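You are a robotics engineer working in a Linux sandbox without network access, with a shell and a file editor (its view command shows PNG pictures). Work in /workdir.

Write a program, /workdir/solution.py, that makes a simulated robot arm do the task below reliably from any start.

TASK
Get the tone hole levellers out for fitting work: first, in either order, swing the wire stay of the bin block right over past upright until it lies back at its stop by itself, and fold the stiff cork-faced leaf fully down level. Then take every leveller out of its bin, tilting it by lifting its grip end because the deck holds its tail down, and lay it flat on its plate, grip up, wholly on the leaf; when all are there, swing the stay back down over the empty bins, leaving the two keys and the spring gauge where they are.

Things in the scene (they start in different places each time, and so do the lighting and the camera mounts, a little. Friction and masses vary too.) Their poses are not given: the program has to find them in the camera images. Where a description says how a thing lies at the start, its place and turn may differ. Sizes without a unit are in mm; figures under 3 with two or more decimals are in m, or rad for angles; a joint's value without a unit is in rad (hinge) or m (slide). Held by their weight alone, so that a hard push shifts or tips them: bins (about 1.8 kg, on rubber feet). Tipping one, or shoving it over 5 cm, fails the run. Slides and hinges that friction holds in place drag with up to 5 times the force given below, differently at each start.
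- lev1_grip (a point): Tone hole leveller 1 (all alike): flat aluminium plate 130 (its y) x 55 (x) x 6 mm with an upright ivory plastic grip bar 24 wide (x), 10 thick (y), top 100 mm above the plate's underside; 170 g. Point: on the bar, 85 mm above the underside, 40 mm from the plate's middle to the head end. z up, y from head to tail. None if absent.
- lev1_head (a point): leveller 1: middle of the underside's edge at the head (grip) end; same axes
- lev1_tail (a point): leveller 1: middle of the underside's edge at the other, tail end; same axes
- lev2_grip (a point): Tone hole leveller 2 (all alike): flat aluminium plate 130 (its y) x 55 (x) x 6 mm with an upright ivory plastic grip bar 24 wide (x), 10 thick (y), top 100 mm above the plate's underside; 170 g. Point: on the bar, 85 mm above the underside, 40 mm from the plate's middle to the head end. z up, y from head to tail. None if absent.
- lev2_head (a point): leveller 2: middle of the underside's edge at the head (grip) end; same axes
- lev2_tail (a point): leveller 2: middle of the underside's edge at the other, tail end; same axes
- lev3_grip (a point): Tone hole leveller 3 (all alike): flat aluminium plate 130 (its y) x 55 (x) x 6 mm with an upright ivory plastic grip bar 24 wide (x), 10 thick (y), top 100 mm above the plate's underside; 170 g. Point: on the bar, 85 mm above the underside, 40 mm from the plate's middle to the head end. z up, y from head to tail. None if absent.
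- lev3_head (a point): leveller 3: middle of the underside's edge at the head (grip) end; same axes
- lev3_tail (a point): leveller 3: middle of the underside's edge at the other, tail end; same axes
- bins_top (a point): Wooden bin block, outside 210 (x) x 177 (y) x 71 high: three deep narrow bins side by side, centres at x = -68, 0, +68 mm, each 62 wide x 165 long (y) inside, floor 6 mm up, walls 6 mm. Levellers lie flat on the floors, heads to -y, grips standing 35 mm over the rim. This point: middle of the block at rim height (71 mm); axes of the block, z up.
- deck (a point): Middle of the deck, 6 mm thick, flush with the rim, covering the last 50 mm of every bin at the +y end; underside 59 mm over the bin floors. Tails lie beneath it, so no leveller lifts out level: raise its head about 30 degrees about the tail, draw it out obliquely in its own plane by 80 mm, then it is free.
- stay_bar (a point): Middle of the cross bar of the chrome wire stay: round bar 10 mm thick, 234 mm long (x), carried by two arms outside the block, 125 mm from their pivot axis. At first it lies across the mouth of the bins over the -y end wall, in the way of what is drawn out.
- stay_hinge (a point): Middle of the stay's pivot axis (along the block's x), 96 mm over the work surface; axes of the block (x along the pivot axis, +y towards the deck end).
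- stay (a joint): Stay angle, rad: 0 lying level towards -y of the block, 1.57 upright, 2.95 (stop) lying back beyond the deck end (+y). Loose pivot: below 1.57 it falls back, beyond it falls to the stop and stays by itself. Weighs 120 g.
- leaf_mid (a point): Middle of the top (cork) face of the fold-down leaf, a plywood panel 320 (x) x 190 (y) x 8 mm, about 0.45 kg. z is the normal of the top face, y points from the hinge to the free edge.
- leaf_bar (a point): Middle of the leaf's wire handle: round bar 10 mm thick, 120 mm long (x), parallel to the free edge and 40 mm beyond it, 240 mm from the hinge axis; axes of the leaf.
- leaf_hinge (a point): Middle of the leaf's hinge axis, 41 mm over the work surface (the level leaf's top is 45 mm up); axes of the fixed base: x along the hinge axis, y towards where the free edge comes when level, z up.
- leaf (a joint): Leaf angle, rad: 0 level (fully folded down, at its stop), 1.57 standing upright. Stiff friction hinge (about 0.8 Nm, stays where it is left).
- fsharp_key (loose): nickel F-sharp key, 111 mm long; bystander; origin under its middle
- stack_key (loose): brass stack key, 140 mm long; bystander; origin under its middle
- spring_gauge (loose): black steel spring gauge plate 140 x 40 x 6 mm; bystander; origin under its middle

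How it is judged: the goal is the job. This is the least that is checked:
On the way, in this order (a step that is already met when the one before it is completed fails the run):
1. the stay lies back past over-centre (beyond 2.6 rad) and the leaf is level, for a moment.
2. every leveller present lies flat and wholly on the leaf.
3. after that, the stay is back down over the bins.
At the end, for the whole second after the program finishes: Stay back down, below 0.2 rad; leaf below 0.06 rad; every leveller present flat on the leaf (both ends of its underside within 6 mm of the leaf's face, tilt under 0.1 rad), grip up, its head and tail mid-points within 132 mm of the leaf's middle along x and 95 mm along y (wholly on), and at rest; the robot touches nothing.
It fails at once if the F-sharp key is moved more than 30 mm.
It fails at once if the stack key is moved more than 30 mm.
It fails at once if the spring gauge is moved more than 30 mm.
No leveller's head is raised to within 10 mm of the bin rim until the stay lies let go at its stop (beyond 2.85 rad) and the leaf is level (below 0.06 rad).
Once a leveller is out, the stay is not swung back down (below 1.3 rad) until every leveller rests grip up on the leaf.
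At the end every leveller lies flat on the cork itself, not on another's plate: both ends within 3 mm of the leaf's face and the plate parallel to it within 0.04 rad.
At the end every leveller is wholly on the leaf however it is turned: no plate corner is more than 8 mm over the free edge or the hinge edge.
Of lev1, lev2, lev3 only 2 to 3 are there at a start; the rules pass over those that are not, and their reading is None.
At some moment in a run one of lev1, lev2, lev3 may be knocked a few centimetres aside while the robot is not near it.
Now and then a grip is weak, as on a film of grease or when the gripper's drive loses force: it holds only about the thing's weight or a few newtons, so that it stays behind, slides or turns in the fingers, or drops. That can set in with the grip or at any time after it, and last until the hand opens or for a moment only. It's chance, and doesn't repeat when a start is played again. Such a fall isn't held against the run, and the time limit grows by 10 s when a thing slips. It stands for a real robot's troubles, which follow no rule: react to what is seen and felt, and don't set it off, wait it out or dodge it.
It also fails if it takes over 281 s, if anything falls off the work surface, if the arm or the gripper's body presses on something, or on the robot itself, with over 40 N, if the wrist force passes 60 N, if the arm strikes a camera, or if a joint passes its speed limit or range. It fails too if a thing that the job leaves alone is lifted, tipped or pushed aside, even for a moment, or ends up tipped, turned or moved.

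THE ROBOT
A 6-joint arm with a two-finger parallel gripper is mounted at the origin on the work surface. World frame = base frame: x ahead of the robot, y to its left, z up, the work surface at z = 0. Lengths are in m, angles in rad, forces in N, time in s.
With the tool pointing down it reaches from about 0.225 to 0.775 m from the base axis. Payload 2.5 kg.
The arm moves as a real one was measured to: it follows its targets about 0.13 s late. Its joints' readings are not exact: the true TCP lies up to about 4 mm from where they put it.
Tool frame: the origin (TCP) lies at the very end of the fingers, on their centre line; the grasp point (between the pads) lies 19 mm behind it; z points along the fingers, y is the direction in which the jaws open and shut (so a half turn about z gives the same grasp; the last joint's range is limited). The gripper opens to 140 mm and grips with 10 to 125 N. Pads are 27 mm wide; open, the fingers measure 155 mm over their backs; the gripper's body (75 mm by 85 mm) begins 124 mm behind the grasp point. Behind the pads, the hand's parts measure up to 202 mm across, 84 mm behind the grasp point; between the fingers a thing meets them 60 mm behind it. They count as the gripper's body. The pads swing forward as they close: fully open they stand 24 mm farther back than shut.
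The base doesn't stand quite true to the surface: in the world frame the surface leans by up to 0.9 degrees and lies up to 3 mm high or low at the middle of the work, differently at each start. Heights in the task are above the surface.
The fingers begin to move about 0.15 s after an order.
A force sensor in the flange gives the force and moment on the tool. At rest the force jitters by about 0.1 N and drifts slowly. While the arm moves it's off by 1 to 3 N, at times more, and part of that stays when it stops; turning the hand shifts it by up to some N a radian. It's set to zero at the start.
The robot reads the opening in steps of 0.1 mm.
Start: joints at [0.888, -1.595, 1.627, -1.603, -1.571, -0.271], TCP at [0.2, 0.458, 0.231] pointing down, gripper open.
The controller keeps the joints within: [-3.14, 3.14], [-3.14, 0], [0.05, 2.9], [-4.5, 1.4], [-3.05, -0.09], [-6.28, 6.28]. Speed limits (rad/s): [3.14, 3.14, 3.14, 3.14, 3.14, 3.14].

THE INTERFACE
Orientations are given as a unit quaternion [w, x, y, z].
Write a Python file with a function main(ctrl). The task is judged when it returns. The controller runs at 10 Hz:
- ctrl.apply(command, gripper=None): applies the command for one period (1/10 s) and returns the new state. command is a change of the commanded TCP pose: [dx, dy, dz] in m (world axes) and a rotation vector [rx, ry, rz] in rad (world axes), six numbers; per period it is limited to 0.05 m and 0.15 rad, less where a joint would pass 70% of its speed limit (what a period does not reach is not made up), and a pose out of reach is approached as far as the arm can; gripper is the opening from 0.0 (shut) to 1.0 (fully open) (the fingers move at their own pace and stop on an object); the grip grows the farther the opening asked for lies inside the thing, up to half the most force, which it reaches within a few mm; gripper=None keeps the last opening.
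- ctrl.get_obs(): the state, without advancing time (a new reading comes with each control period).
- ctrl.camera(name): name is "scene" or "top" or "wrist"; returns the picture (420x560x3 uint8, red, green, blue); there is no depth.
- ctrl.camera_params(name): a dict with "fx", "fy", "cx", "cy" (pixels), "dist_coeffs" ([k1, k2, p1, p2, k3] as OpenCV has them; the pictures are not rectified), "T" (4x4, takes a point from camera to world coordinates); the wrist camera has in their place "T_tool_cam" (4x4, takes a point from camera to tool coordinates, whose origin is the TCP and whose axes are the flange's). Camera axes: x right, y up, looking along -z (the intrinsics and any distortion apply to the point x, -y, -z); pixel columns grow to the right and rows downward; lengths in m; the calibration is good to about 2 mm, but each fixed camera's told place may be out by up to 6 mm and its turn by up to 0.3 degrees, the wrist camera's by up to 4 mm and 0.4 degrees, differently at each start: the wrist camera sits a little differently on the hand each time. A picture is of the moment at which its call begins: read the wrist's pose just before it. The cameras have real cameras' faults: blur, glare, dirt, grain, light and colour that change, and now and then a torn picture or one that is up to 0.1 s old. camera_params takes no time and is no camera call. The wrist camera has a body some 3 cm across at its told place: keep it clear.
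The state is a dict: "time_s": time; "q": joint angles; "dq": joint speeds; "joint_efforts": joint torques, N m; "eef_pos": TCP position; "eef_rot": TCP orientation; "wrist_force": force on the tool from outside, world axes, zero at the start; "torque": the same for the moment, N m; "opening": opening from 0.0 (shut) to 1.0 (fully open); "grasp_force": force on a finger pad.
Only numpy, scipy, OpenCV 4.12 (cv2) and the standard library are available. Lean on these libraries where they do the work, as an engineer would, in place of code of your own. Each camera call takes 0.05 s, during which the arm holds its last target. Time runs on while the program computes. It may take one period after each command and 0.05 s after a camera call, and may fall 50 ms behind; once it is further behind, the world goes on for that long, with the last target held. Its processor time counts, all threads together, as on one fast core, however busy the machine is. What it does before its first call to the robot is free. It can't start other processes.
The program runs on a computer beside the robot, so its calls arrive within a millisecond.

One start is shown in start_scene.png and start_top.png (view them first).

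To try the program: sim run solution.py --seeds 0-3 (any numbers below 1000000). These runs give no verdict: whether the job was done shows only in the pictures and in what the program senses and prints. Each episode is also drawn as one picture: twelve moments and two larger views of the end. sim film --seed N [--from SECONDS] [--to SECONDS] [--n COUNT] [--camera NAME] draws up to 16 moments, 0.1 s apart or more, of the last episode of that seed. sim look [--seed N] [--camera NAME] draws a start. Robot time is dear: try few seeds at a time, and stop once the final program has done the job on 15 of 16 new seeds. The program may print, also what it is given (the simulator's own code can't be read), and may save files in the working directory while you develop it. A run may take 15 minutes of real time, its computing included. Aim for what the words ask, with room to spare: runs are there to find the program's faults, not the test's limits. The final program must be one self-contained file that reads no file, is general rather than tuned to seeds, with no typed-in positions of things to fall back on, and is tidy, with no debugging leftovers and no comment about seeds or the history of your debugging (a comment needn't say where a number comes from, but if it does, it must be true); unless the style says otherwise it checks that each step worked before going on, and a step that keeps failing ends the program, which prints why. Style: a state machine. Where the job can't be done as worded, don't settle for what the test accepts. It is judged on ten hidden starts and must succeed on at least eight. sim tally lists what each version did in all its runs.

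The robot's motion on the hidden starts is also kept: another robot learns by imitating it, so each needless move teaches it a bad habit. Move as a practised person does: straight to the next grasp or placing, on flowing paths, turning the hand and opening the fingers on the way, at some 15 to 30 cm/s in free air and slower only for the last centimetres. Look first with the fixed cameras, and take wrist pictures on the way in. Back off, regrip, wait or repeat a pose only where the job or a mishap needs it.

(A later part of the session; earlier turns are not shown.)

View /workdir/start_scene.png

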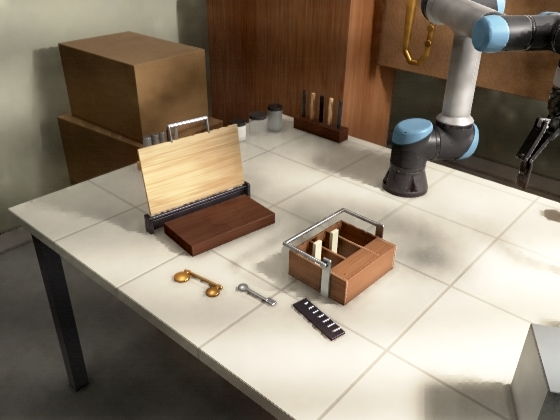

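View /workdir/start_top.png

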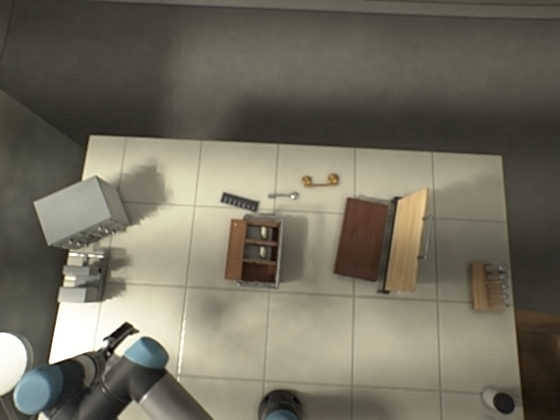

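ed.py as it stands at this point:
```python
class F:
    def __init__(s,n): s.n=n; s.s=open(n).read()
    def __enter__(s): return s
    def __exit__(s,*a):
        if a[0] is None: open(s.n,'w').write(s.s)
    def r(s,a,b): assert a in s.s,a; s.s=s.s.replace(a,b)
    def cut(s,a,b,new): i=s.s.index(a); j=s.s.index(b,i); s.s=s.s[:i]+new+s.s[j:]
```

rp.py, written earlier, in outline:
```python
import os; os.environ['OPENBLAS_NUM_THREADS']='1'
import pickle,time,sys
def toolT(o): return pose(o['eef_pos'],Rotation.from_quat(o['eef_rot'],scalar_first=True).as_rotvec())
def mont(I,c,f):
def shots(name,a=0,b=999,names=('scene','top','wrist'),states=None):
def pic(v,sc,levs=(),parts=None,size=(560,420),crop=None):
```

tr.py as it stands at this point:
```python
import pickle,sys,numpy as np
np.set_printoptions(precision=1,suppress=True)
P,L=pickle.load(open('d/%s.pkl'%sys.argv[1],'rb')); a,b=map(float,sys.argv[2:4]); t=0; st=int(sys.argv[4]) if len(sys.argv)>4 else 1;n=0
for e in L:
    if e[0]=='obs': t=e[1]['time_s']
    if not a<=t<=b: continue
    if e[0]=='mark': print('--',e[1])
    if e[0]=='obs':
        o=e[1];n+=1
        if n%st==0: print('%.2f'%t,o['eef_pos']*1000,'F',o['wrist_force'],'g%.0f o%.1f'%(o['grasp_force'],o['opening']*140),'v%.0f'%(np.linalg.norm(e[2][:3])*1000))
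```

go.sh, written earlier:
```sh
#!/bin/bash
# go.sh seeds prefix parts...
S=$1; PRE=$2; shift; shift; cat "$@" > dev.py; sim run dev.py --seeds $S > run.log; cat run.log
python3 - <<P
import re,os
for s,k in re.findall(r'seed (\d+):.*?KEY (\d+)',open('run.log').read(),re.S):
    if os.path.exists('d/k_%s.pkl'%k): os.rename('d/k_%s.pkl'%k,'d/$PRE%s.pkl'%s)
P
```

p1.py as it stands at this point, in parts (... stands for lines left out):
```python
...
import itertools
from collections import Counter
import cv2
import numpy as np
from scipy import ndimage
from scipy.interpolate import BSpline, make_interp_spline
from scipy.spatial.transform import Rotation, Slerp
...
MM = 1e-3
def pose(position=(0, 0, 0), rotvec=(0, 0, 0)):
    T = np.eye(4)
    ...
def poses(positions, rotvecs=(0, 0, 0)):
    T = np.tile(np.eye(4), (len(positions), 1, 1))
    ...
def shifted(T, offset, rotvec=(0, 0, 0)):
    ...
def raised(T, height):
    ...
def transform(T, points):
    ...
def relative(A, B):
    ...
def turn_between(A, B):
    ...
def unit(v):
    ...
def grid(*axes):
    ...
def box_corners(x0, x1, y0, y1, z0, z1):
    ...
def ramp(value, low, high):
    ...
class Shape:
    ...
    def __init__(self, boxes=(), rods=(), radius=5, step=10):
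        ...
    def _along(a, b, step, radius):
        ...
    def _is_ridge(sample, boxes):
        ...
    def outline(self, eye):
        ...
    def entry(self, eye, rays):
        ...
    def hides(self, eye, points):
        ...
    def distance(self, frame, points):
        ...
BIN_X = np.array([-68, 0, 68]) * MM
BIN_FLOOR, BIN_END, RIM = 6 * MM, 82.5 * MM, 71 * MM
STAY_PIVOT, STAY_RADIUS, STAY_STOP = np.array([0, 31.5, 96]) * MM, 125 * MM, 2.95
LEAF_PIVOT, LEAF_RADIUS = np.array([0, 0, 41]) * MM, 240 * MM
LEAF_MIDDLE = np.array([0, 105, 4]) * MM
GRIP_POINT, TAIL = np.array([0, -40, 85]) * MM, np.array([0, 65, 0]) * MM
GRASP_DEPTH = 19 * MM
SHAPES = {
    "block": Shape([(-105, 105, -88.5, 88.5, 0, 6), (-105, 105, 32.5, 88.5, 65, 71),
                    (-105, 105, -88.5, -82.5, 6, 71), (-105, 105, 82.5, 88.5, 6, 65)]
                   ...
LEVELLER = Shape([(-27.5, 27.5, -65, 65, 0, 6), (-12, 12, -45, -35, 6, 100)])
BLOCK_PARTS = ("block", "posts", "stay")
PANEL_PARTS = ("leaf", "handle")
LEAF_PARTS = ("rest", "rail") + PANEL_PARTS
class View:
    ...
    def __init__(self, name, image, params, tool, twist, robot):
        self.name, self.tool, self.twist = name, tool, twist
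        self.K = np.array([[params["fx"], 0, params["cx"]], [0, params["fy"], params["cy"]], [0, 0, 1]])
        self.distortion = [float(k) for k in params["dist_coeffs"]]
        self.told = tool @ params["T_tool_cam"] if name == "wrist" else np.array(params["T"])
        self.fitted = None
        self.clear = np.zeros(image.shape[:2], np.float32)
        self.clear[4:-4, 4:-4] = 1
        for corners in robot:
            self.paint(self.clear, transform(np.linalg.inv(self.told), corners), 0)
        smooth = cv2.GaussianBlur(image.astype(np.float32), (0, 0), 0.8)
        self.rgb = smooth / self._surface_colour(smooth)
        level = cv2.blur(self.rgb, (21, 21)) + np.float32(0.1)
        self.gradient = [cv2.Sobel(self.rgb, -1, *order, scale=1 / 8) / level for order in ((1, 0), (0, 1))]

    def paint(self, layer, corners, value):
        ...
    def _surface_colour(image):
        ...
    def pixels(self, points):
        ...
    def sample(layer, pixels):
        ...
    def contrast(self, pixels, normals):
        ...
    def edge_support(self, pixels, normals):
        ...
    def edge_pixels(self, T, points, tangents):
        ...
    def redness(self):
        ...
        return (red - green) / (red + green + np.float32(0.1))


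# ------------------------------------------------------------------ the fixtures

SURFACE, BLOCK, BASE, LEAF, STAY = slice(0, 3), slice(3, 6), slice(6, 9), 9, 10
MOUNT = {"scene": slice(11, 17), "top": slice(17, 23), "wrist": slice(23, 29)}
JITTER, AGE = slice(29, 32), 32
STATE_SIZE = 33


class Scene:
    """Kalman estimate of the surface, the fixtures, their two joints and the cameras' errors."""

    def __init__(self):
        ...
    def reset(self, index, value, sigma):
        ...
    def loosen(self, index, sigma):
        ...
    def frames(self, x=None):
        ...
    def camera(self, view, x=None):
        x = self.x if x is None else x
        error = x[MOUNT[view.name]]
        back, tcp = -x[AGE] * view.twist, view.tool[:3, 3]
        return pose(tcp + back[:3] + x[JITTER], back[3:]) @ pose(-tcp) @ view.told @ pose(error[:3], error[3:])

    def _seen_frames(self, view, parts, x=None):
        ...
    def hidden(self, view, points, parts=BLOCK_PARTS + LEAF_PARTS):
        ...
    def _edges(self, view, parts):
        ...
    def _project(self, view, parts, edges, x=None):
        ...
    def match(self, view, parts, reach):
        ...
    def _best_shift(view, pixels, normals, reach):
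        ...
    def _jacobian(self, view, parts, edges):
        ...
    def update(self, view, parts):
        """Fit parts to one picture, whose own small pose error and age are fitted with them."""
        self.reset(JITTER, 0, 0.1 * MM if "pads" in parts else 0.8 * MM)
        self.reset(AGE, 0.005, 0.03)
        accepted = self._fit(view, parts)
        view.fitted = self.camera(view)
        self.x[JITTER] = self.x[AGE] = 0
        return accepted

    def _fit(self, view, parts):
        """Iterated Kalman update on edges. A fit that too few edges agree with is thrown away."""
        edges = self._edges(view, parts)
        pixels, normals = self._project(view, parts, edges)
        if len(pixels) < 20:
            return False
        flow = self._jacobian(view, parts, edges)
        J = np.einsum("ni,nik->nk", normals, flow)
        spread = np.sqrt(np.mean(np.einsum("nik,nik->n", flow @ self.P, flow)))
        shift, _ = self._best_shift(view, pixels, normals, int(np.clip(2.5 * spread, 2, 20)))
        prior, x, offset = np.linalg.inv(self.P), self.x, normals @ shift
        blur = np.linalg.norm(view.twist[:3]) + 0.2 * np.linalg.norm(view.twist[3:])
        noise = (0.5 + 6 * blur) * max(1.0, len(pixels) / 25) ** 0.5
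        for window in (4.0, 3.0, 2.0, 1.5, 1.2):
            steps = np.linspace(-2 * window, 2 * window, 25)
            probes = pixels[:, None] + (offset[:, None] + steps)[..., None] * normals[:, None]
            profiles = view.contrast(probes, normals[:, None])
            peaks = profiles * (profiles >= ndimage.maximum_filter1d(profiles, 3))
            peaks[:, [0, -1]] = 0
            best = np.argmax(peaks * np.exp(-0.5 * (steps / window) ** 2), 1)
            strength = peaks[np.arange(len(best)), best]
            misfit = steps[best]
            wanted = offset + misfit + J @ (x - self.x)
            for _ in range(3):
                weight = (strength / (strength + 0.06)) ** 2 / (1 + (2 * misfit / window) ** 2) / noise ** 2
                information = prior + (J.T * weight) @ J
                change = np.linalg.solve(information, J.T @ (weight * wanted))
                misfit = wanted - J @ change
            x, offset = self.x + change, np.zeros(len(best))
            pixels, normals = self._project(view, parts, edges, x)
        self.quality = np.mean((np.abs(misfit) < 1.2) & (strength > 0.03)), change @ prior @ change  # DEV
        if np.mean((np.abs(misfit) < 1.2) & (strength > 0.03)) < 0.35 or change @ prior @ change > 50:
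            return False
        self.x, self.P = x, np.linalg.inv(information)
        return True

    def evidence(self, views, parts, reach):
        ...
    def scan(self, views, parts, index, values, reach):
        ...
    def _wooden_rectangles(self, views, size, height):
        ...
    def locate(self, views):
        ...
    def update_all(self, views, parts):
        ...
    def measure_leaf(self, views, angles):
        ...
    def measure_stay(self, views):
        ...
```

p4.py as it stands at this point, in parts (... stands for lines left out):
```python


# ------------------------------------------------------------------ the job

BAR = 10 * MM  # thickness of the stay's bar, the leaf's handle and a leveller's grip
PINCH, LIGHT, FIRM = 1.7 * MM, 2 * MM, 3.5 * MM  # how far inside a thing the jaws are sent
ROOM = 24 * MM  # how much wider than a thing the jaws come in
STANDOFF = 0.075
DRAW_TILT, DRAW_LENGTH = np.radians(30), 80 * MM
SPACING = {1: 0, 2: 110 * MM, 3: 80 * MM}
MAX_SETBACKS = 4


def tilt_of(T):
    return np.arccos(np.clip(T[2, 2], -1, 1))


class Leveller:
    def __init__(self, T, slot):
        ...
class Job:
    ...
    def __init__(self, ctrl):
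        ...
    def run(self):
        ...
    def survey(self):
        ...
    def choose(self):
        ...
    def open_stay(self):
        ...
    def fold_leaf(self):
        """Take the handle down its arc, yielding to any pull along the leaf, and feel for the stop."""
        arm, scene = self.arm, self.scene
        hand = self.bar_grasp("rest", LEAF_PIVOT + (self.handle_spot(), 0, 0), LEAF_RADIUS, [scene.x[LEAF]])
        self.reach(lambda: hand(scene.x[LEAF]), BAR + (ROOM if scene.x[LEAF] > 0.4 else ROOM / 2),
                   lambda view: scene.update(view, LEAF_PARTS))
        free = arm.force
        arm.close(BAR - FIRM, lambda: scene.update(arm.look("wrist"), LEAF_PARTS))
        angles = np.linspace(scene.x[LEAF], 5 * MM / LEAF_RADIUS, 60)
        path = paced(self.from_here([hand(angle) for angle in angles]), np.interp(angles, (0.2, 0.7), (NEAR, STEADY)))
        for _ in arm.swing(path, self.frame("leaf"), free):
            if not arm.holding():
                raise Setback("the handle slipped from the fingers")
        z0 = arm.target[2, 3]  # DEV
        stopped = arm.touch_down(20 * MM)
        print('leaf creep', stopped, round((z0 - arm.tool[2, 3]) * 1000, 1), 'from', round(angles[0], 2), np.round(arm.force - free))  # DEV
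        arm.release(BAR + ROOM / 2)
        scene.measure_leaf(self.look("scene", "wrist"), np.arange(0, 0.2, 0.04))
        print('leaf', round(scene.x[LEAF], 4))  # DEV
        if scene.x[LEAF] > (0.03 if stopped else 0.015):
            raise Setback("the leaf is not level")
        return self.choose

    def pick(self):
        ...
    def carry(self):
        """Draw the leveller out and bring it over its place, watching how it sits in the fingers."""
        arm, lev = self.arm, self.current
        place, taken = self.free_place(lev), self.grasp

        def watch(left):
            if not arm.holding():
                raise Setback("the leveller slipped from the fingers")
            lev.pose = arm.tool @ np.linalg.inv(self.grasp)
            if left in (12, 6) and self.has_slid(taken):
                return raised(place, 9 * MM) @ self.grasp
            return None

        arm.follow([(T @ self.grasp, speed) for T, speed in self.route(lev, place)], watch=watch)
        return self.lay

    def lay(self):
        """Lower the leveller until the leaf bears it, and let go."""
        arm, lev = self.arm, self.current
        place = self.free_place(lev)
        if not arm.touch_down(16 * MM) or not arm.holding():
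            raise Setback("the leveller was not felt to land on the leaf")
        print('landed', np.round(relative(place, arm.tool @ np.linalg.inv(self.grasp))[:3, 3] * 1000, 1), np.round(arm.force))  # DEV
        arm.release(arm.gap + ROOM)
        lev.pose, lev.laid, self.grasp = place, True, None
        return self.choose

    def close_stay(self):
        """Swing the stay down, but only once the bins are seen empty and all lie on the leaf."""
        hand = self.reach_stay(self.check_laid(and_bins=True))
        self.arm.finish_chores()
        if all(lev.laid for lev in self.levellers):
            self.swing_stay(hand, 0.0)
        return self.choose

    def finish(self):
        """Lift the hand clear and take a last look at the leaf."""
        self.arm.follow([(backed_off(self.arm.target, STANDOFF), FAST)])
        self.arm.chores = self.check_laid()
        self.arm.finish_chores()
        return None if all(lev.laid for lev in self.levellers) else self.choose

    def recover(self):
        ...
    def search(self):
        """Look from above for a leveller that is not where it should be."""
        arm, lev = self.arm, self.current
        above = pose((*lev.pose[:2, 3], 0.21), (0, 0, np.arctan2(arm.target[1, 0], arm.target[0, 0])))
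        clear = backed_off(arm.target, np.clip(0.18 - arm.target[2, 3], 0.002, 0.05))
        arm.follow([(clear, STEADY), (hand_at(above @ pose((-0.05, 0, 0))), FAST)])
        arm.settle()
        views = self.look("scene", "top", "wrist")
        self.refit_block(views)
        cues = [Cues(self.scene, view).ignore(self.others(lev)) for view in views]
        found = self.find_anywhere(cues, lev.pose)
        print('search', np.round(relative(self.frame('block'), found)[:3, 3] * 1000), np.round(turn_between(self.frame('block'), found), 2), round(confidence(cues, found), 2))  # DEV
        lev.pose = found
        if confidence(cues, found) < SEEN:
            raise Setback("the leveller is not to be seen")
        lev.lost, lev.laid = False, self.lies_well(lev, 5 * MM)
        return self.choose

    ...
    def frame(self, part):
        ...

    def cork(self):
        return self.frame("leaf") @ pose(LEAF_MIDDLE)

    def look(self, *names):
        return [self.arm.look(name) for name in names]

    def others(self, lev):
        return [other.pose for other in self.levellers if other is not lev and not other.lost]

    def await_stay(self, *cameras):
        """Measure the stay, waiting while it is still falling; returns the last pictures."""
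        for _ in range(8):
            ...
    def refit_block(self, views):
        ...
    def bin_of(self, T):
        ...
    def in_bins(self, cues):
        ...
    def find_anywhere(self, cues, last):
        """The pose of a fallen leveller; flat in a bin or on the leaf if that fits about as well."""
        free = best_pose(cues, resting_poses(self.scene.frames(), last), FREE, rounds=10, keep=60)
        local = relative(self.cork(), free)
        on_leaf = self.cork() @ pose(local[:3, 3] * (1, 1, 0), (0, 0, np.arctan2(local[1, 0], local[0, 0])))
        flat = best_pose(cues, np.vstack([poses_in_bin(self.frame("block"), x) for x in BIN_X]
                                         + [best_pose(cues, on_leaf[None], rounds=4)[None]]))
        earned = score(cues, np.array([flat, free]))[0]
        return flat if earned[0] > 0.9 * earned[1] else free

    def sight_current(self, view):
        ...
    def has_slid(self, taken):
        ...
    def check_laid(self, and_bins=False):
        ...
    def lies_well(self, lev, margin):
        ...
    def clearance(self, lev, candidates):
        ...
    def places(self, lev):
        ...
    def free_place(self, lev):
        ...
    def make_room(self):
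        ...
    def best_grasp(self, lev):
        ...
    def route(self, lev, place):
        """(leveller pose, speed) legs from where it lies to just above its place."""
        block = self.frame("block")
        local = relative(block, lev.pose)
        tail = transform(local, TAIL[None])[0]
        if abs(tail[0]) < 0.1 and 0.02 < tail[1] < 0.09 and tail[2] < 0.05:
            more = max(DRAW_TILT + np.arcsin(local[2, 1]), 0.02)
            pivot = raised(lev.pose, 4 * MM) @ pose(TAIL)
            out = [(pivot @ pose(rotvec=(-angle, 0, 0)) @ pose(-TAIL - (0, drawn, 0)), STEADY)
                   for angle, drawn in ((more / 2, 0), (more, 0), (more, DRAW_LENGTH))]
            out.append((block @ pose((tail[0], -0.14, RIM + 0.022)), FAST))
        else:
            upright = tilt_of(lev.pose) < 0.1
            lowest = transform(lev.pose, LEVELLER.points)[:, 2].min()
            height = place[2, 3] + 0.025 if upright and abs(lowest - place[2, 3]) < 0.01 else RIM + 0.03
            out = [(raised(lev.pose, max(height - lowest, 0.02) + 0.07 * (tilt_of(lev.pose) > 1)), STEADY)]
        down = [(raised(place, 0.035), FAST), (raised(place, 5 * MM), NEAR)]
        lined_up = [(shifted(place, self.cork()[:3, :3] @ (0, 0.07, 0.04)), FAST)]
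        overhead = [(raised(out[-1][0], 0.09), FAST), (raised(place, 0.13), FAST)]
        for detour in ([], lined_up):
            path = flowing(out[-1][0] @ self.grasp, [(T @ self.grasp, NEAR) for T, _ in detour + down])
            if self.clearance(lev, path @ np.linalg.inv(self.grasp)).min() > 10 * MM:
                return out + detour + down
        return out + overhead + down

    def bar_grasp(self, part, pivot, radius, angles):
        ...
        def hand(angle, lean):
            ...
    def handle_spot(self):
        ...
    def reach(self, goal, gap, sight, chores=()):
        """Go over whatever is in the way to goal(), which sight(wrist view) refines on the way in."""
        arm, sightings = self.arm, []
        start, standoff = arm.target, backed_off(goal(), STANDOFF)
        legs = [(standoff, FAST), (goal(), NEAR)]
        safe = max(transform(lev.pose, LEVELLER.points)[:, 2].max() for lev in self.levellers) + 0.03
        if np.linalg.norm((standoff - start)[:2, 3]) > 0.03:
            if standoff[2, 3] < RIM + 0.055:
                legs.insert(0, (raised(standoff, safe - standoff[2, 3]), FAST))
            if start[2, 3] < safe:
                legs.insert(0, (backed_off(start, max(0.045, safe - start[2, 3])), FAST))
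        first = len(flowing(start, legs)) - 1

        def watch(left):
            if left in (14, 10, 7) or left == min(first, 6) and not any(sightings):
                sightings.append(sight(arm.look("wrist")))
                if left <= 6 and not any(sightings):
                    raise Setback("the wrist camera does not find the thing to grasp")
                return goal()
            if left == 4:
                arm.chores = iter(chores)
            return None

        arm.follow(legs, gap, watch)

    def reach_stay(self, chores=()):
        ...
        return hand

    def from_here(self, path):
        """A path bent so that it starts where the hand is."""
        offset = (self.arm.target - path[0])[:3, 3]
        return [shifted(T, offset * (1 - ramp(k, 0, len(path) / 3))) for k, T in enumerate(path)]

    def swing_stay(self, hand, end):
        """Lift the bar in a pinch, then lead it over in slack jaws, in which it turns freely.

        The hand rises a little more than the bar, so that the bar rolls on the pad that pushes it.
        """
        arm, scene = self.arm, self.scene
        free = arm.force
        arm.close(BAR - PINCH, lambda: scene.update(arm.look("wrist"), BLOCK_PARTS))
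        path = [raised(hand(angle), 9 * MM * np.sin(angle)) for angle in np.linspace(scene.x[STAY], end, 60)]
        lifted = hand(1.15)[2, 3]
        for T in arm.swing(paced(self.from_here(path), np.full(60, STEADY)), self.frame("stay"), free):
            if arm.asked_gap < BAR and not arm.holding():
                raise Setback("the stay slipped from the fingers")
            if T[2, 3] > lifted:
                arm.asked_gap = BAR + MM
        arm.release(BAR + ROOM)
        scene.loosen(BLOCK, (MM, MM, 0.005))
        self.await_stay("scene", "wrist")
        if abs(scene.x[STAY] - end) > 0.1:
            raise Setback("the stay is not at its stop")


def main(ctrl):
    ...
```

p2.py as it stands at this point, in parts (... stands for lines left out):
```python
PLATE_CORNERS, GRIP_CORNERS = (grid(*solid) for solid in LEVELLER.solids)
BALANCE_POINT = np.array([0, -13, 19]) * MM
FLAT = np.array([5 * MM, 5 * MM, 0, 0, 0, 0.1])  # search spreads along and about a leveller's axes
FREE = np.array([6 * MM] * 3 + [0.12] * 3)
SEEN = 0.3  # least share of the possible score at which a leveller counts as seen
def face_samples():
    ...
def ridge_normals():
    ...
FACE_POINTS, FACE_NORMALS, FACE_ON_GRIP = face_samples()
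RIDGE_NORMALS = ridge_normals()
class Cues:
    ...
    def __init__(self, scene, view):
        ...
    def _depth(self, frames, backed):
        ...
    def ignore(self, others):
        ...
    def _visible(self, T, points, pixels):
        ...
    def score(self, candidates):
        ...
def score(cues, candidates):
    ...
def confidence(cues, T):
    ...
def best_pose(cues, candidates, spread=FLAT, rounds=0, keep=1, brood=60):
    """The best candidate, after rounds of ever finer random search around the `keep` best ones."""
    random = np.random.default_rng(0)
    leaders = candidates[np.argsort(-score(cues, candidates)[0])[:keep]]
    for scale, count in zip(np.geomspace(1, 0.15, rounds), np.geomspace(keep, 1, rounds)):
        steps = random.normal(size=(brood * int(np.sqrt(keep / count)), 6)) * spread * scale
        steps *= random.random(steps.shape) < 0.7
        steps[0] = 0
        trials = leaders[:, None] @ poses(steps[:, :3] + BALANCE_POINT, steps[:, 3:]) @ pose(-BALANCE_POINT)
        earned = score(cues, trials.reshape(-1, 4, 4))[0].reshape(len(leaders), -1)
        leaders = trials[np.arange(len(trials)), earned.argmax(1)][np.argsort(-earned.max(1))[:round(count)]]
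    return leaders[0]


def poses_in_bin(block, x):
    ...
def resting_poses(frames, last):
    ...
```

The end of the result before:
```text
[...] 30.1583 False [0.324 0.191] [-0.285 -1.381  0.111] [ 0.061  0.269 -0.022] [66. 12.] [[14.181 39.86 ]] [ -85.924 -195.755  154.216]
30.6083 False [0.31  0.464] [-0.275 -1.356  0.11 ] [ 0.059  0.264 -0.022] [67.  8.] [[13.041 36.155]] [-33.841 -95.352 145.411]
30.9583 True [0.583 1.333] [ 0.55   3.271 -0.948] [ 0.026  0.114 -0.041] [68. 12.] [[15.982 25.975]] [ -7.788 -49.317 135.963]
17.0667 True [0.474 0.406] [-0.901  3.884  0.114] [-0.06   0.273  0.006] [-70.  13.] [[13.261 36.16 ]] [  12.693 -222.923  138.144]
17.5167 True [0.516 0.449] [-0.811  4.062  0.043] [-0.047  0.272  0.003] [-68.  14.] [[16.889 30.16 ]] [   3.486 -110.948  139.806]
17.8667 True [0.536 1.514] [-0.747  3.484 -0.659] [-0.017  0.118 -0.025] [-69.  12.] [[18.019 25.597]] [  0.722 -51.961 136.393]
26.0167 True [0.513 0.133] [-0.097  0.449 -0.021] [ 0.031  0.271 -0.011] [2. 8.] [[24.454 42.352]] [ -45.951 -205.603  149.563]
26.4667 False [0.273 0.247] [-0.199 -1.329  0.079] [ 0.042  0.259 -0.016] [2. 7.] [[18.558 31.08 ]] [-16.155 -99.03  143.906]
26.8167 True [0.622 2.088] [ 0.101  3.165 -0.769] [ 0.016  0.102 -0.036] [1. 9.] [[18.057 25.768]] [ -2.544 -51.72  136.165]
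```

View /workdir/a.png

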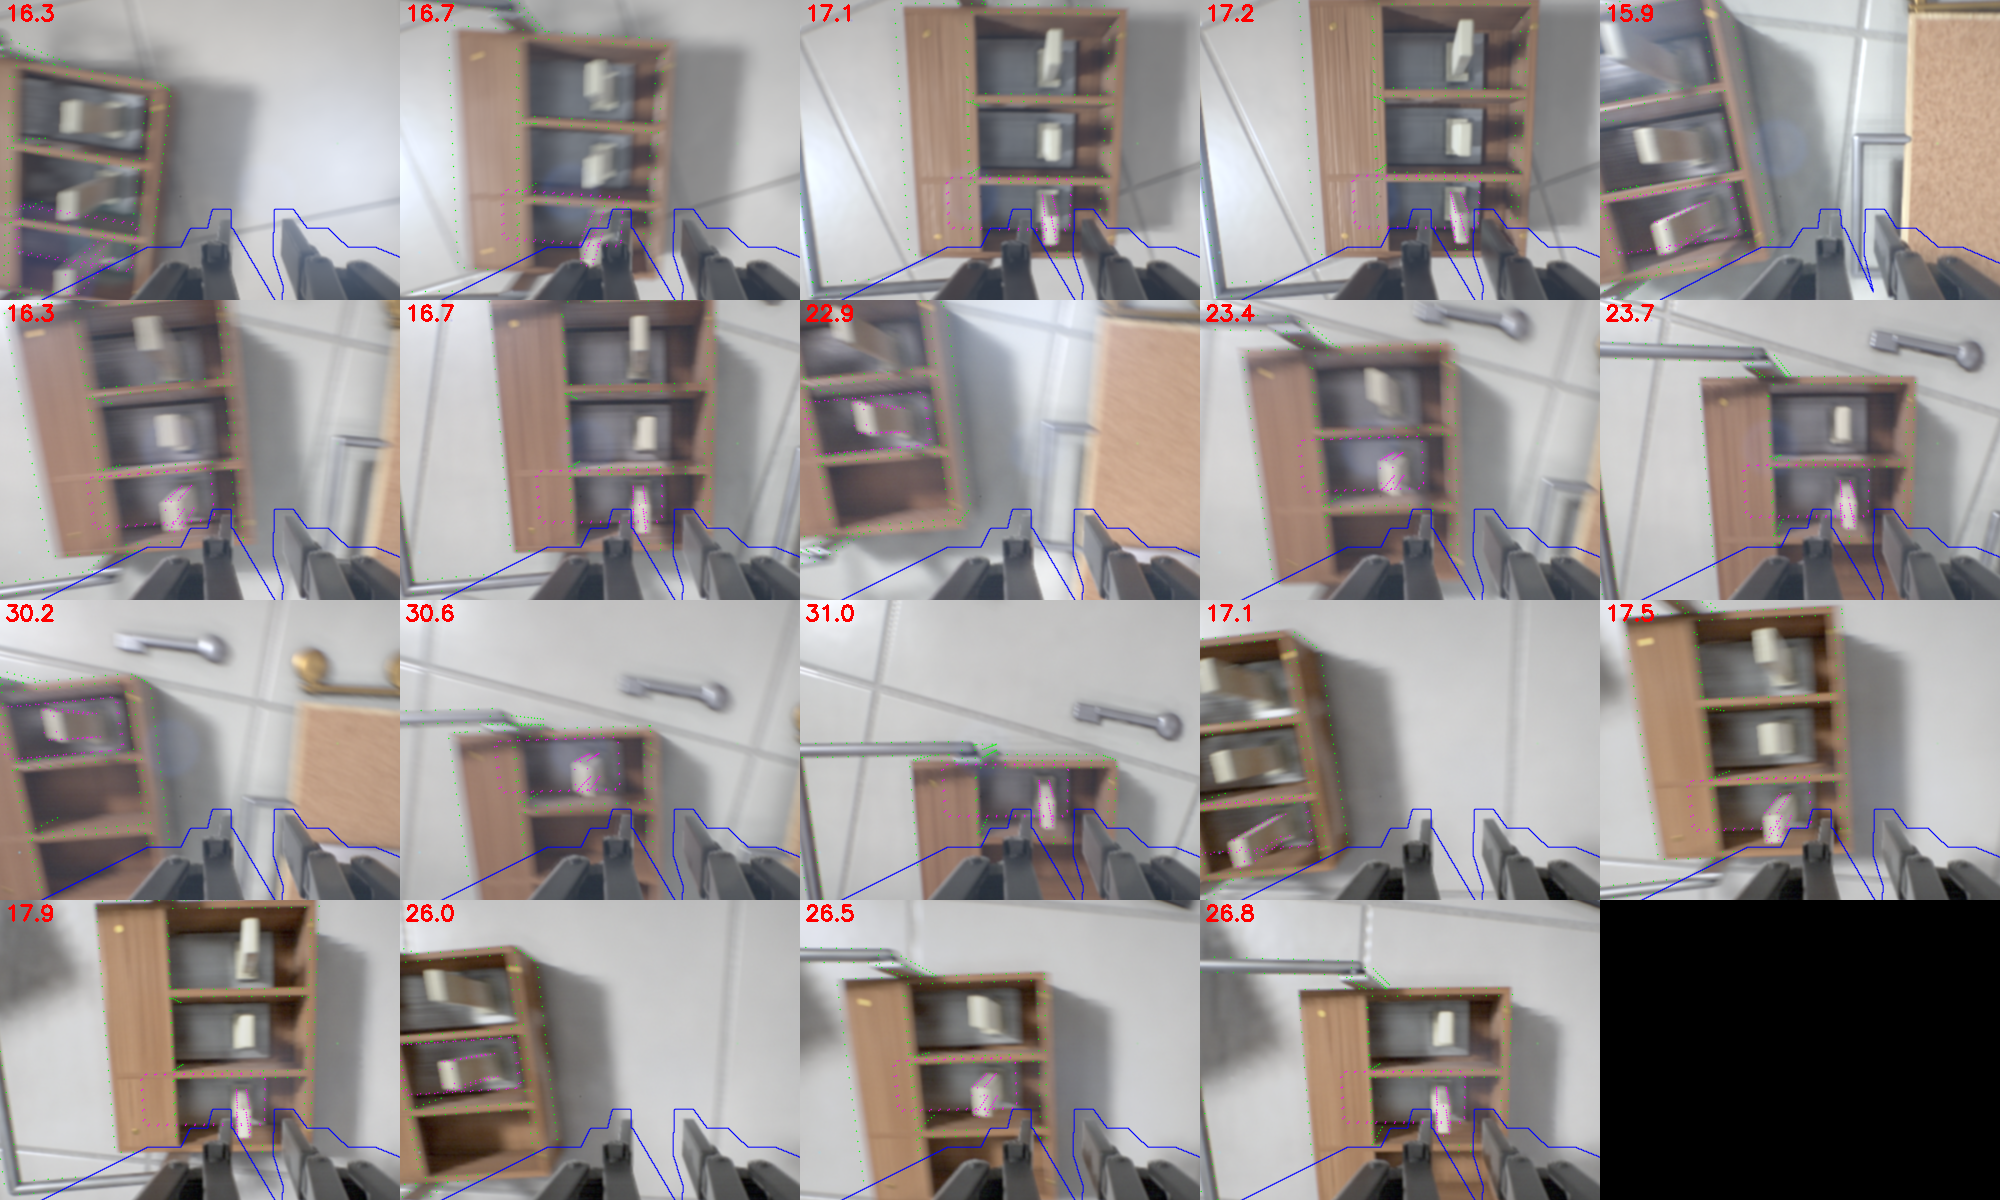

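```bash
cd /workdir; python3 - <<'E'
from ed import F
with F('p1.py') as f:
    f.r("blur = np.linalg.norm(view.twist[:3]) + 0.2 * np.linalg.norm(view.twist[3:])\n        noise = (0.5 + 6 * blur) *","noise = 0.5 *")
    f.r("        self.fitted = None\n","        self.fitted = None\n        self.speed = np.linalg.norm(twist[:3]) + 0.2 * np.linalg.norm(twist[3:])\n")
    f.r("JITTER, AGE = slice(29, 32), 32\nSTATE_SIZE = 33","JITTER, AGE = slice(29, 35), 35\nSTATE_SIZE = 36")
    f.r('''        self.reset(JITTER, 0, 0.1 * MM if "pads" in parts else 0.8 * MM)
        self.reset(AGE, 0.005, 0.03)''','''        shake = 0.1 if "pads" in parts else 1 + 12 * view.speed
        self.reset(JITTER, 0, shake * np.repeat((0.8 * MM, 0.0015), 3))
        self.reset(AGE, 0, 0.03)''')
    f.r('''        back, tcp = -x[AGE] * view.twist, view.tool[:3, 3]
        return pose(tcp + back[:3] + x[JITTER], back[3:])''','''        move, tcp = x[JITTER] - x[AGE] * view.twist, view.tool[:3, 3]
        return pose(tcp + move[:3], move[3:])''')
    f.r("np.abs(misfit) < 1.2","np.abs(misfit) < 1.2 + 2 * view.speed")
    f.r("        view.fitted = self.camera(view)\n","        view.fitted = self.camera(view)\n        self.age = self.x[AGE]  # DEV\n")
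E
cat > t6.py <<'E'
from rp import *
for n in sys.argv[1:]:
    S=list(shots(n,0,40)); sc=Scene(); sc.locate([S[0][0],S[1][0]]); sc.update(S[2][0],('pads',)); last=None; print(n,sc.x[:9]*1000,sc.x[23:29]*1000)
    for v,s0,m in S[3:]:
        if v.name!='wrist' or m[1]=='carry': continue
        sc.x[STAY]=s0.x[STAY]
        if m[1]=='open_stay' and relative(sc.frames()['block'],v.tool)[1,3]>.14 and v.t>5: sc.x[STAY]=2.95
        if sc.x[LEAF]>.5 and m[1]=='fold_leaf' and v.tool[2,3]<.05: sc.reset(LEAF,0,.02)
        if m is not last: sc.loosen(BLOCK,(.001,.001,.003)); last=m
        k=sc.update(v,LEAF_PARTS if m[1]=='fold_leaf' else BLOCK_PARTS)
        print('%.1f'%v.t,m[1][:5],int(k),np.round(sc.quality,2),'v%.2f age%.3f'%(v.speed,sc.age),np.round(sc.x[:9]*1000,1),np.round(sc.x[23:26]*1000,1))
E
python3 t6.py r2 r9
```

```text
r2 [  -1.274   11.111   -3.493  491.734  226.088 -362.306  453.066 -409.012    5.001] [-2.     2.493  0.858  1.297  1.464  1.458]
1.8 open_ 1 [0.51 0.81] v0.46 age-0.009 [  -1.    11.2   -3.6  490.9  227.  -363.8  452.2 -408.1    4.9] [-2.   2.5  0.8]
2.2 open_ 1 [0.49 0.47] v0.44 age0.011 [  -1.1   11.3   -3.6  491.6  227.6 -364.6  452.7 -407.6    4.7] [-2.   2.5  0.8]
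2.6 open_ 1 [0.59 0.39] v0.20 age0.004 [  -0.8   11.1   -2.8  491.2  226.8 -365.4  452.3 -408.3    4.5] [-1.9  2.5  0.8]
3.5 open_ 1 [0.76 0.41] v0.02 age-0.005 [  -0.1   10.7   -2.6  491.   226.5 -364.7  452.3 -408.4    4.6] [-1.9  2.5  0.8]
6.3 open_ 1 [0.53 2.84] v0.03 age0.008 [  -0.    11.    -2.2  490.3  225.9 -363.1  451.8 -408.9    4.7] [-1.9  2.5  0.8]
9.2 fold_ 1 [0.51 3.27] v0.31 age0.008 [  -0.4   12.    -2.4  490.3  226.  -363.2  452.1 -409.6    3.4] [-1.8  2.6  0.8]
9.6 fold_ 1 [0.37 1.77] v0.29 age0.004 [  -0.5   12.3   -2.5  490.4  226.  -363.3  452.5 -409.9    3.5] [-1.6  2.7  0.9]
10.0 fold_ 1 [0.52 2.32] v0.12 age0.015 [  -0.6   12.6   -3.4  490.4  226.  -363.7  453.5 -410.2    7.4] [-1.5  2.7  0.9]
10.9 fold_ 1 [0.89 0.81] v0.02 age0.005 [  -0.9   13.6   -4.2  490.5  226.1 -363.8  454.1 -410.2    8.2] [-1.4  2.8  0.9]
14.6 fold_ 1 [0.66 2.27] v0.00 age-0.002 [  -1.1   13.8   -4.9  490.7  226.1 -363.9  454.6 -410.6    7.7] [-1.5  2.7  0.9]
16.3 pick 1 [0.6  0.76] v0.33 age-0.014 [  -1.1   13.8   -4.9  490.4  226.1 -362.9  454.6 -410.6    7.6] [-1.5  2.7  0.9]
16.7 pick 1 [0.6  2.95] v0.31 age-0.028 [  -1.1   13.8   -4.9  489.8  225.8 -362.3  454.6 -410.6    7.6] [-1.5  2.7  0.9]
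17.1 pick 1 [0.74 6.32] v0.13 age-0.037 [  -1.3   13.5   -5.1  488.8  224.8 -359.2  454.6 -410.7    7.6] [-1.4  2.7  0.9]
17.2 pick 1 [0.85 3.6 ] v0.13 age-0.026 [  -1.3   13.4   -4.9  488.3  223.8 -358.5  454.6 -410.7    7.6] [-1.4  2.6  0.9]
18.8 searc 1 [0.86 6.59] v0.00 age-0.000 [  -1.    14.    -4.5  487.3  220.7 -356.7  454.6 -410.6    7.8] [-1.3  2.7  0.9]
23.6 pick 1 [0.78 0.55] v0.15 age0.006 [  -0.9   14.1   -4.5  487.1  220.4 -356.4  454.6 -410.6    7.8] [-1.3  2.7  0.9]
23.9 pick 1 [0.77 1.08] v0.13 age-0.004 [  -0.9   14.2   -4.5  487.1  220.  -356.3  454.6 -410.6    7.8] [-1.3  2.7  0.9]
31.9 pick 1 [0.71 0.38] v0.31 age-0.008 [  -0.9   14.3   -4.5  487.1  219.9 -356.8  454.6 -410.6    7.8] [-1.4  2.7  0.9]
32.3 pick 1 [0.7  0.25] v0.30 age0.000 [  -0.9   14.4   -4.5  487.2  219.9 -357.   454.6 -410.6    7.8] [-1.4  2.6  0.9]
32.6 pick 1 [0.79 0.18] v0.10 age-0.006 [  -0.9   14.4   -4.5  487.3  219.8 -357.1  454.6 -410.6    7.8] [-1.4  2.6  0.9]
r9 [  -1.249    2.776    0.702  624.073  121.088  286.347  621.111 -309.412  119.139] [-2.814  0.132 -1.326  0.043  1.696 -1.446]
2.5 open_ 1 [0.48 0.43] v0.36 age0.012 [  -1.1    2.8    0.5  624.6  120.1  287.5  621.7 -310.3  119.4] [-2.8  0.1 -1.3]
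2.9 open_ 1 [0.54 0.41] v0.34 age0.015 [  -1.1    2.5    0.8  624.5  119.7  286.3  621.6 -310.7  119.2] [-2.8  0.1 -1.3]
3.3 open_ 1 [0.68 1.52] v0.14 age-0.000 [  -0.2    2.2    0.4  625.2  118.7  284.8  622.2 -311.5  119.3] [-2.8  0.1 -1.4]
4.2 open_ 1 [0.81 0.52] v0.02 age-0.001 [  -0.     1.2   -0.   624.6  119.4  283.8  621.7 -310.7  119.3] [-2.7  0.1 -1.4]
7.0 open_ 1 [ 0.81 17.26] v0.03 age0.015 [   0.5   -0.     0.3  624.7  117.1  285.2  622.  -312.7  119.5] [-2.6  0.1 -1.3]
9.3 fold_ 1 [0.5  1.16] v0.29 age-0.012 [   0.5   -0.2    0.8  624.7  117.1  285.4  622.5 -312.3  118.2] [-2.7  0.1 -1.4]
9.7 fold_ 1 [0.55 1.48] v0.28 age-0.002 [   0.5    0.1    1.2  624.7  117.2  285.4  622.7 -312.4  117. ] [-2.6  0.1 -1.3]
10.1 fold_ 1 [0.64 0.48] v0.13 age-0.008 [   0.4    0.2    1.1  624.7  117.2  285.5  622.8 -312.   116.1] [-2.6  0.2 -1.3]
11.0 fold_ 1 [0.83 1.81] v0.02 age0.005 [   0.2    0.9    1.2  624.7  117.5  285.5  623.3 -310.3  117.7] [-2.6  0.1 -1.3]
15.1 fold_ 1 [0.89 0.82] v0.00 age-0.000 [   0.4    0.3    1.2  624.7  117.4  285.5  623.2 -310.3  117.1] [-2.5  0.1 -1.3]
15.9 pick 1 [0.73 1.8 ] v0.22 age0.004 [   0.4    0.3    1.1  624.8  116.6  287.9  623.2 -310.4  117.1] [-2.5  0.1 -1.3]
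16.3 pick 1 [0.64 1.36] v0.31 age-0.015 [   0.5    0.2    1.1  624.8  116.3  289.2  623.2 -310.4  117.1] [-2.5  0.1 -1.3]
16.7 pick 1 [0.7  1.53] v0.15 age-0.023 [   0.6    0.2    1.2  624.7  116.   289.5  623.2 -310.4  117.1] [-2.5  0.1 -1.3]
22.9 pick 1 [0.53 0.1 ] v0.30 age0.006 [   0.6    0.2    1.2  624.7  116.   289.3  623.2 -310.4  117.1] [-2.5  0.1 -1.3]
23.4 pick 1 [0.61 1.07] v0.29 age-0.019 [   0.7    0.2    1.2  624.9  115.8  288.8  623.2 -310.4  117.1] [-2.5  0.1 -1.3]
23.7 pick 1 [0.77 1.65] v0.13 age-0.021 [   0.8    0.4    1.   625.1  115.7  287.5  623.2 -310.3  117.1] [-2.4  0.1 -1.3]
30.2 pick 1 [0.46 0.84] v0.30 age-0.012 [   0.8    0.5    0.9  624.9  115.6  285.7  623.2 -310.3  117.1] [-2.5  0.1 -1.3]
30.6 pick 1 [0.61 0.69] v0.30 age-0.018 [   0.8    0.4    0.8  624.9  115.4  284.9  623.2 -310.4  117.1] [-2.4  0.1 -1.3]
31.0 pick 1 [0.75 1.03] v0.14 age-0.017 [   0.9    0.5    0.6  625.1  115.3  284.3  623.2 -310.3  117.2] [-2.4  0.1 -1.3]
38.0 close 1 [0.63 0.33] v0.29 age-0.013 [   0.9    0.5    0.6  625.   115.   284.6  623.2 -310.3  117.2] [-2.4  0.1 -1.3]
38.5 close 1 [0.67 0.12] v0.28 age-0.009 [   0.9    0.5    0.6  625.   114.9  284.5  623.2 -310.3  117.2] [-2.4  0.1 -1.3]
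38.8 close 1 [0.71 0.09] v0.11 age-0.002 [   0.9    0.7    0.7  624.9  114.9  284.4  623.2 -310.3  117.2] [-2.4  0.1 -1.3]
39.9 close 1 [0.85 0.6 ] v0.02 age-0.006 [   1.1    0.6    0.8  624.6  114.9  284.2  623.2 -310.3  117.2] [-2.3  0.1 -1.3]
```

```bash
cd /workdir; python3 tr.py r2 3.5 6.4 2; python3 - <<'E'
from ed import F
with F('p4.py') as f:
    f.r("9 * MM * np.sin(angle)) for angle in np.linspace(scene.x[STAY], end, 60)]","6 * MM * np.sin(angle) ** 2) for angle in angles]")
    f.r("        path = [raised(hand(angle)","        angles = np.linspace(scene.x[STAY], np.clip(end, 0.05, STAY_STOP - 0.05), 60)\n        path = [raised(hand(angle)")
    f.r("lifted = hand(1.15)[2, 3]","lifted = hand(1.0)[2, 3]")
    f.r("PINCH, LIGHT, FIRM = 1.7","PINCH, LIGHT, FIRM = 1.5")
    f.r("def swing_stay(self, hand, end):","def swing_stay(self, hand, end, chores=()):")
    f.r('''            if T[2, 3] > lifted:
                arm.asked_gap = BAR + MM
''','''            if T[2, 3] > hand(0.6)[2, 3]:
                arm.chores = iter(chores)
            if T[2, 3] > hand(1.0)[2, 3]:
                arm.asked_gap = BAR + MM
            if chores and not self.all_laid():
                raise Setback("a leveller no longer lies well on the leaf")
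''')
    f.r("        lifted = hand(1.0)[2, 3]\n","")
    f.r("all(lev.laid for lev in self.levellers)","self.all_laid()")
    f.r("    def others(self",'''    def all_laid(self):
        return all(lev.laid for lev in self.levellers)

    def others(self''')
    f.r('''        scene.loosen(BLOCK, (MM, MM, 0.005))
        self.await_stay("scene", "wrist")
''','''        self.refit_block(self.await_stay("scene", "wrist"))
''')
    f.r("        arm, sightings = self.arm, []\n","        arm, sightings = self.arm, []\n        for fixture in (BLOCK, BASE):  # the arm's own error changes from place to place\n            self.scene.loosen(fixture, (MM, MM, 0.002))\n")
    f.r('''            lev.pose = arm.tool @ np.linalg.inv(self.grasp)
            if left in''','''            lev.pose = arm.tool @ np.linalg.inv(self.grasp)
            if arm.squeeze < WEAK_SQUEEZE and np.linalg.norm((lev.pose - start)[:3, 3]) < 0.04:
                raise Setback("the grip is weak")
            if left in''')
    f.r("place, taken = self.free_place(lev), self.grasp","start, place, taken = lev.pose, self.free_place(lev), self.grasp")
    f.r("MAX_SETBACKS = 4","WEAK_SQUEEZE = 8.0\nMAX_SETBACKS = 4")
    f.r("RIM + 0.022","RIM + 0.026")
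    f.r("return raised(place, 9 * MM) @ self.grasp","return raised(place, 4 * MM) @ self.grasp")
    f.r("(raised(place, 5 * MM), NEAR)]","(raised(place, 4 * MM), NEAR)]")
    f.r("arm.touch_down(16 * MM)","arm.touch_down(20 * MM)")
    f.r("pose((-0.05, 0, 0))","pose((-0.035, 0, 0))")
    f.cut("        free = best_pose(cues, resting","        local = relative(self.cork(), free)",'''        in_bin = best_pose(cues, np.vstack([poses_in_bin(self.frame("block"), x) for x in BIN_X]))
        if confidence(cues, in_bin) > 2 * SEEN:
            return in_bin
        free = best_pose(cues, resting_poses(self.scene.frames(), last), FREE, rounds=10, keep=60)
''')
    f.cut("        flat = best_pose(cues, np.vstack([poses_in_bin","        earned = score",'''        flat = best_pose(cues, np.array([in_bin, best_pose(cues, on_leaf[None], rounds=4)]))
''')
E
./go.sh 3,5,12,14 r p1.py p2.py p3.py p4.py rec.py | grep -v '^      laid \[ \?-\?[0-4]\. \+-\?[0-4]\.\]'; for s in 3 5; do python3 tr.py r$s 3 6.6 2; done
```

```text
3.69 [426.1 150.3  77.5] F [-1.1  2.6  3.3] g17 o8.9 v0
3.89 [426.  150.4  82.1] F [ 1.1  2.5 -3.3] g16 o8.9 v10
4.09 [427.  153.1 105.1] F [-0.   0.7 -5. ] g17 o8.9 v18
4.29 [430.9 163.3 137.3] F [ 1.1  5.1 -7.9] g17 o8.9 v18
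4.49 [437.4 180.7 166.4] F [-1.1  5.2 -9.3] g17 o8.9 v17
4.69 [446.3 204.5 189.4] F [ -0.6   1.5 -10.9] g16 o8.9 v17
4.89 [457.8 233.1 205.1] F [-2.3 -3.2 -0.6] g0 o11.1 v17
5.09 [469.9 264.8 210.8] F [-1.9 -3.2 -2.4] g0 o11.1 v17
5.29 [481.9 296.6 206. ] F [-2.9 -0.8 -1.5] g0 o11.1 v17
5.49 [492.9 325.7 191.5] F [-3.9 -1.5 -0.1] g1 o11.1 v17
5.69 [501.9 349.8 168.7] F [-3.1 -2.6 -1.7] g1 o11.1 v17
5.89 [508.2 366.9 139.7] F [-5.1 -8.4 -2.5] g4 o11.1 v16
6.09 [511.8 375.5 114.7] F [-5.3 -8.4  7.1] g4 o11.1 v5
6.29 [512.  375.8 112.5] F [-0.9 -1.6 -0. ] g0 o21.0 v0
-- choose
-- fold_leaf
seed 3: ran (55.64 s, 0.64 s of it while the program computed)
  peaks (forces smoothed over 0.04 s; joint_speed as a share of its limit): {'wrist_N': 18.66, 'joint_speed': 0.41}
  printed:
    KEY 3744378
    bins [-0.    0.69  0.64]
    leaf creep True 9.5 from 1.26 [ 9.  6. 13.]
    leaf 0.0039
      sight [5.2 2.8] 0.28;  sight [6.  7.7] 0.32;  sight [-1.3 -5.9] 0.5;  hand [-2. -3.  0.] 13.6 13.6;  hand [-2. -3.  0.] 14.6 14.6;landed [ 0.1 -0.1  1.2] [-2.  0.  6.]
      sight [4.6 9.3] 0.4;  sight [1.  1.8] 0.45;  sight [-0.9 -5.9] 0.67;  laid [2. 2.] -0.01 0.75 0.75
      hand [2. 0. 0.] 12.8 12.8;  hand [-2. -6.  0.] 15.0 15.0;landed [ 0.2 -0.1  1.3] [-1.  0.  6.]
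    bins [-0.14 -0.27 -0.34]
      laid [-7. 69.] -0.01 0.63 -0.2
    A leveller has been moved on the leaf.
      sight [ 0.9 -0. ] 0.56;  sight [-3.  -0.7] 0.52;  sight [ 0.7 -2. ] 0.55;  laid [ 3. -1.] 0.02 0.59 0.55
      hand [-2. -3.  0.] 15.0 15.0;landed [ 0.2 -0.   0.4] [-0.  0.  5.]
    bins [-0.12 -0.32 -0.33]
    Done: 2 levellers lie on the leaf and the stay is down.
seed 5: ran (45.18 s, 0.58 s of it while the program computed)
  peaks (forces smoothed over 0.04 s; joint_speed as a share of its limit): {'wrist_N': 14.2, 'joint_speed': 0.41}
  printed:
    KEY 3803324
    bins [0.66 0.85 0.59]
    leaf creep True 3.4 from 1.09 [-1. -2.  9.]
    leaf 0.0035
      sight [4.9 2.4] 0.14;  sight [0.8 6. ] 0.4;  sight [-0.1 -4. ] 0.47;  hand [ 0. -3.  0.] 15.4 15.4;  hand [-2. -6.  0.] 17.0 17.0;landed [ 0.1 -0.   0.4] [0. 1. 9.]
      sight [2.7 3.3] 0.47;  sight [0.1 5.8] 0.52;  sight [ 2.1 -4.7] 0.57;  laid [0. 0.] -0.03 0.71 0.71
      hand [-3. -6.  0.] 14.0 14.0;  hand [-3. -6.  0.] 16.8 16.8;landed [ 0.1 -0.   0.4] [ 2. -0.  4.]
      sight [1.  6.6] 0.46;  sight [ 2.  -1.1] 0.49;  sight [ 0.2 -1.8] 0.66;  laid [0. 0.] -0.02 0.7 0.7
      hand [-2. -3.  0.] 12.0 12.0;  hand [-3. -6.  0.] 16.3 16.3;landed [-0.1  0.1  0.9] [1. 0. 5.]
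    bins [-0.25 -0.4  -0.47]
    Done: 3 levellers lie on the leaf and the stay is down.
seed 12: ran (48.5 s, 0.6 s of it while the program computed)
  peaks (forces smoothed over 0.04 s; joint_speed as a share of its limit): {'wrist_N': 20.7, 'joint_speed': 0.39}
  printed:
    KEY 3764416
    bins [0.71 0.67 0.62]
    leaf creep True 1.7 from 1.66 [-1. -4. 15.]
    leaf 0.0021
      sight [1.2 0.7] 0.12;  sight [1.1 3.4] 0.33;  sight [-0.  -8.9] 0.48;  hand [2. 0. 0.] 14.1 14.1;  hand [2. 0. 0.] 20.5 20.5;landed [ 0.1 -0.1  2. ] [-2.  3.  7.]
      sight [-0.9  1. ] 0.47;  sight [0.  4.8] 0.5;  sight [-1.2 -9.6] 0.57;  laid [1. 2.] 0.01 0.54 0.53
      hand [ 0. -3.  0.] 14.0 14.0;  hand [ 0. -3.  0.] 20.7 20.7;landed [ 0.1 -0.1  2.1] [-4.  3.  8.]
      sight [-0.1  5.6] 0.4;  sight [-0.1 -5.1] 0.4;  sight [-0.2 -2.6] 0.62;  laid [1. 2.] 0.01 0.57 0.57
      hand [  6.  -6. 100.] 13.3 13.2;  hand [-2. -3.  0.] 19.5 19.5;landed [ 0.1 -0.2  2.1] [-3.  3.  8.]
    bins [-0.09 -0.37 -0.44]
    Done: 3 levellers lie on the leaf and the stay is down.
seed 14: ran (46.36 s, 0.56 s of it while the program computed)
  peaks (forces smoothed over 0.04 s; joint_speed as a share of its limit): {'wrist_N': 29.45, 'joint_speed': 0.37}
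  printed:
    KEY 3918963
    bins [0.68 0.75 0.62]
    leaf creep True 3.7 from 1.34 [-8. -1. 25.]
    leaf 0.0001
      sight [ 3.5 -6. ] 0.63;  sight [-0.9  1.9] 0.49;  sight [ 0.1 -0.9] 0.65;  hand [ 0. -3.  0.] 11.2 11.2;  hand [-2. -6.  0.] 14.4 14.4;landed [ 0.1 -0.2  1.4] [-5.  5. 14.]
      sight [-1.2 -5.9] 0.44;  sight [2.  5.8] 0.54;  sight [ 0.1 -3.9] 0.73;  laid [1. 1.] 0.01 0.6 0.6
      hand [-2. -6.  0.] 8.7 8.7;  hand [-3. -6.  0.] 14.9 14.9;landed [-0.1 -0.   1.7] [-2.  0.  6.]
      sight [ 1.  -4.5] 0.48;  sight [1.  4.9] 0.49;  sight [ 0.1 -5.1] 0.69;  laid [1. 0.] 0.0 0.6 0.6
      hand [  6.  -9. 100.] 8.4 8.2;  hand [-3. -6.  0.] 14.9 14.9;landed [-0.1 -0.1  1.8] [-1.  2.  3.]
    bins [-0.17 -0.41 -0.42]
    Done: 3 levellers lie on the leaf and the stay is down.
seed 3 drawn, picture: /workdir/pics/film_30_3.png
seed 5 drawn, picture: /workdir/pics/film_30_5.png
seed 12 drawn, picture: /workdir/pics/film_30_12.png
seed 14 drawn, picture: /workdir/pics/film_30_14.png
4 run
3.11 [402.9 168.7  81.7] F [-0.4 -1.3 -1.7] g0 o34.0 v5
3.31 [402.9 168.7  74.1] F [-0.2 -2.  -0.5] g0 o24.1 v0
3.56 [402.9 169.2  74.4] F [ 1.   2.7 -2.7] g14 o9.0 v5
3.76 [402.7 170.1  87.8] F [ 0.9 -1.2 -4.8] g14 o9.0 v17
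3.96 [402.1 177.1 118.3] F [-4.5 -8.8 -1.1] g14 o9.0 v18
4.16 [401.6 193.4 149.8] F [-3.8 -8.2  0.2] g14 o9.0 v18
4.36 [400.7 217.3 176.4] F [-7.1 -9.7  1.9] g14 o9.0 v18
4.56 [400.2 247.9 195.8] F [-1.5 -3.2 -0.5] g1 o11.1 v18
4.76 [399.3 282.4 205.3] F [-0.7 -2.7 -0.3] g1 o11.1 v18
4.96 [398.3 318.1 203.6] F [-0.1 -2.2 -0.6] g0 o11.1 v18
5.16 [397.4 351.6 191. ] F [ 0.7 -2.6 -0.5] g0 o11.1 v18
5.36 [396.7 380.3 169.4] F [ 1.1 -1.7  0.7] g0 o11.1 v18
5.56 [396.3 402.1 140.9] F [ 1.6 -2.  -0.6] g0 o11.1 v17
5.76 [395.9 413.9 114.6] F [ 0.5 -1.3 -0.3] g0 o10.9 v5
5.96 [395.9 414.6 112.3] F [ 1.  -2.  -0.7] g0 o21.0 v0
-- choose
-- fold_leaf
6.26 [395.8 413.8 118.9] F [ 0.2 -0.5 -1.7] g0 o34.0 v11
6.46 [396.2 412.7 142.3] F [ 0.8 -1.  -0.6] g0 o34.0 v14
3.11 [466.6 110.9 114.2] F [ 2.  -1.   1.1] g0 o34.0 v10
3.31 [466.7 111.1  94.7] F [ 2.3 -1.1  1.9] g0 o34.0 v9
3.51 [466.5 111.2  80.4] F [ 2.6 -0.5 -1. ] g0 o34.0 v0
3.76 [466.7 112.1  78.3] F [1.2 5.3 5.2] g15 o9.0 v0
3.96 [466.5 112.2  82.9] F [ 4.1  3.6 -2.4] g14 o9.0 v11
4.16 [466.1 115.3 106.5] F [ 0.7 -4.4 -3.3] g14 o9.0 v18
4.36 [464.6 126.6 138.9] F [ -2.2 -10.3   2.6] g14 o9.0 v18
4.56 [462.3 146.6 168.4] F [ -5.3 -10.9   4.6] g14 o9.0 v18
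4.76 [459.3 174.3 191.8] F [ 1.6 -1.3  0.4] g1 o10.9 v18
4.96 [455.4 206.7 206.6] F [ 1.1 -1.2  0.6] g1 o11.1 v18
5.16 [451.1 242.  210.8] F [ 4.5 -2.2  2.4] g0 o11.1 v18
5.36 [446.7 276.8 203.9] F [ 3.1 -0.4  0.2] g0 o11.1 v18
5.56 [442.8 308.2 186.9] F [ 3.8 -1.5  0.1] g0 o11.1 v18
5.76 [439.5 333.6 161.7] F [ 2.3 -0.7  0.5] g0 o10.9 v18
5.96 [437.2 351.1 132.1] F [ 2.4 -0.4  1.1] g0 o10.9 v11
6.16 [436.  357.3 115.4] F [ 3.3  0.6 -1.6] g1 o11.1 v9
-- choose
-- fold_leaf
6.46 [436.4 355.6 121.1] F [ 3.  -0.1 -0.9] g0 o34.0 v4
```

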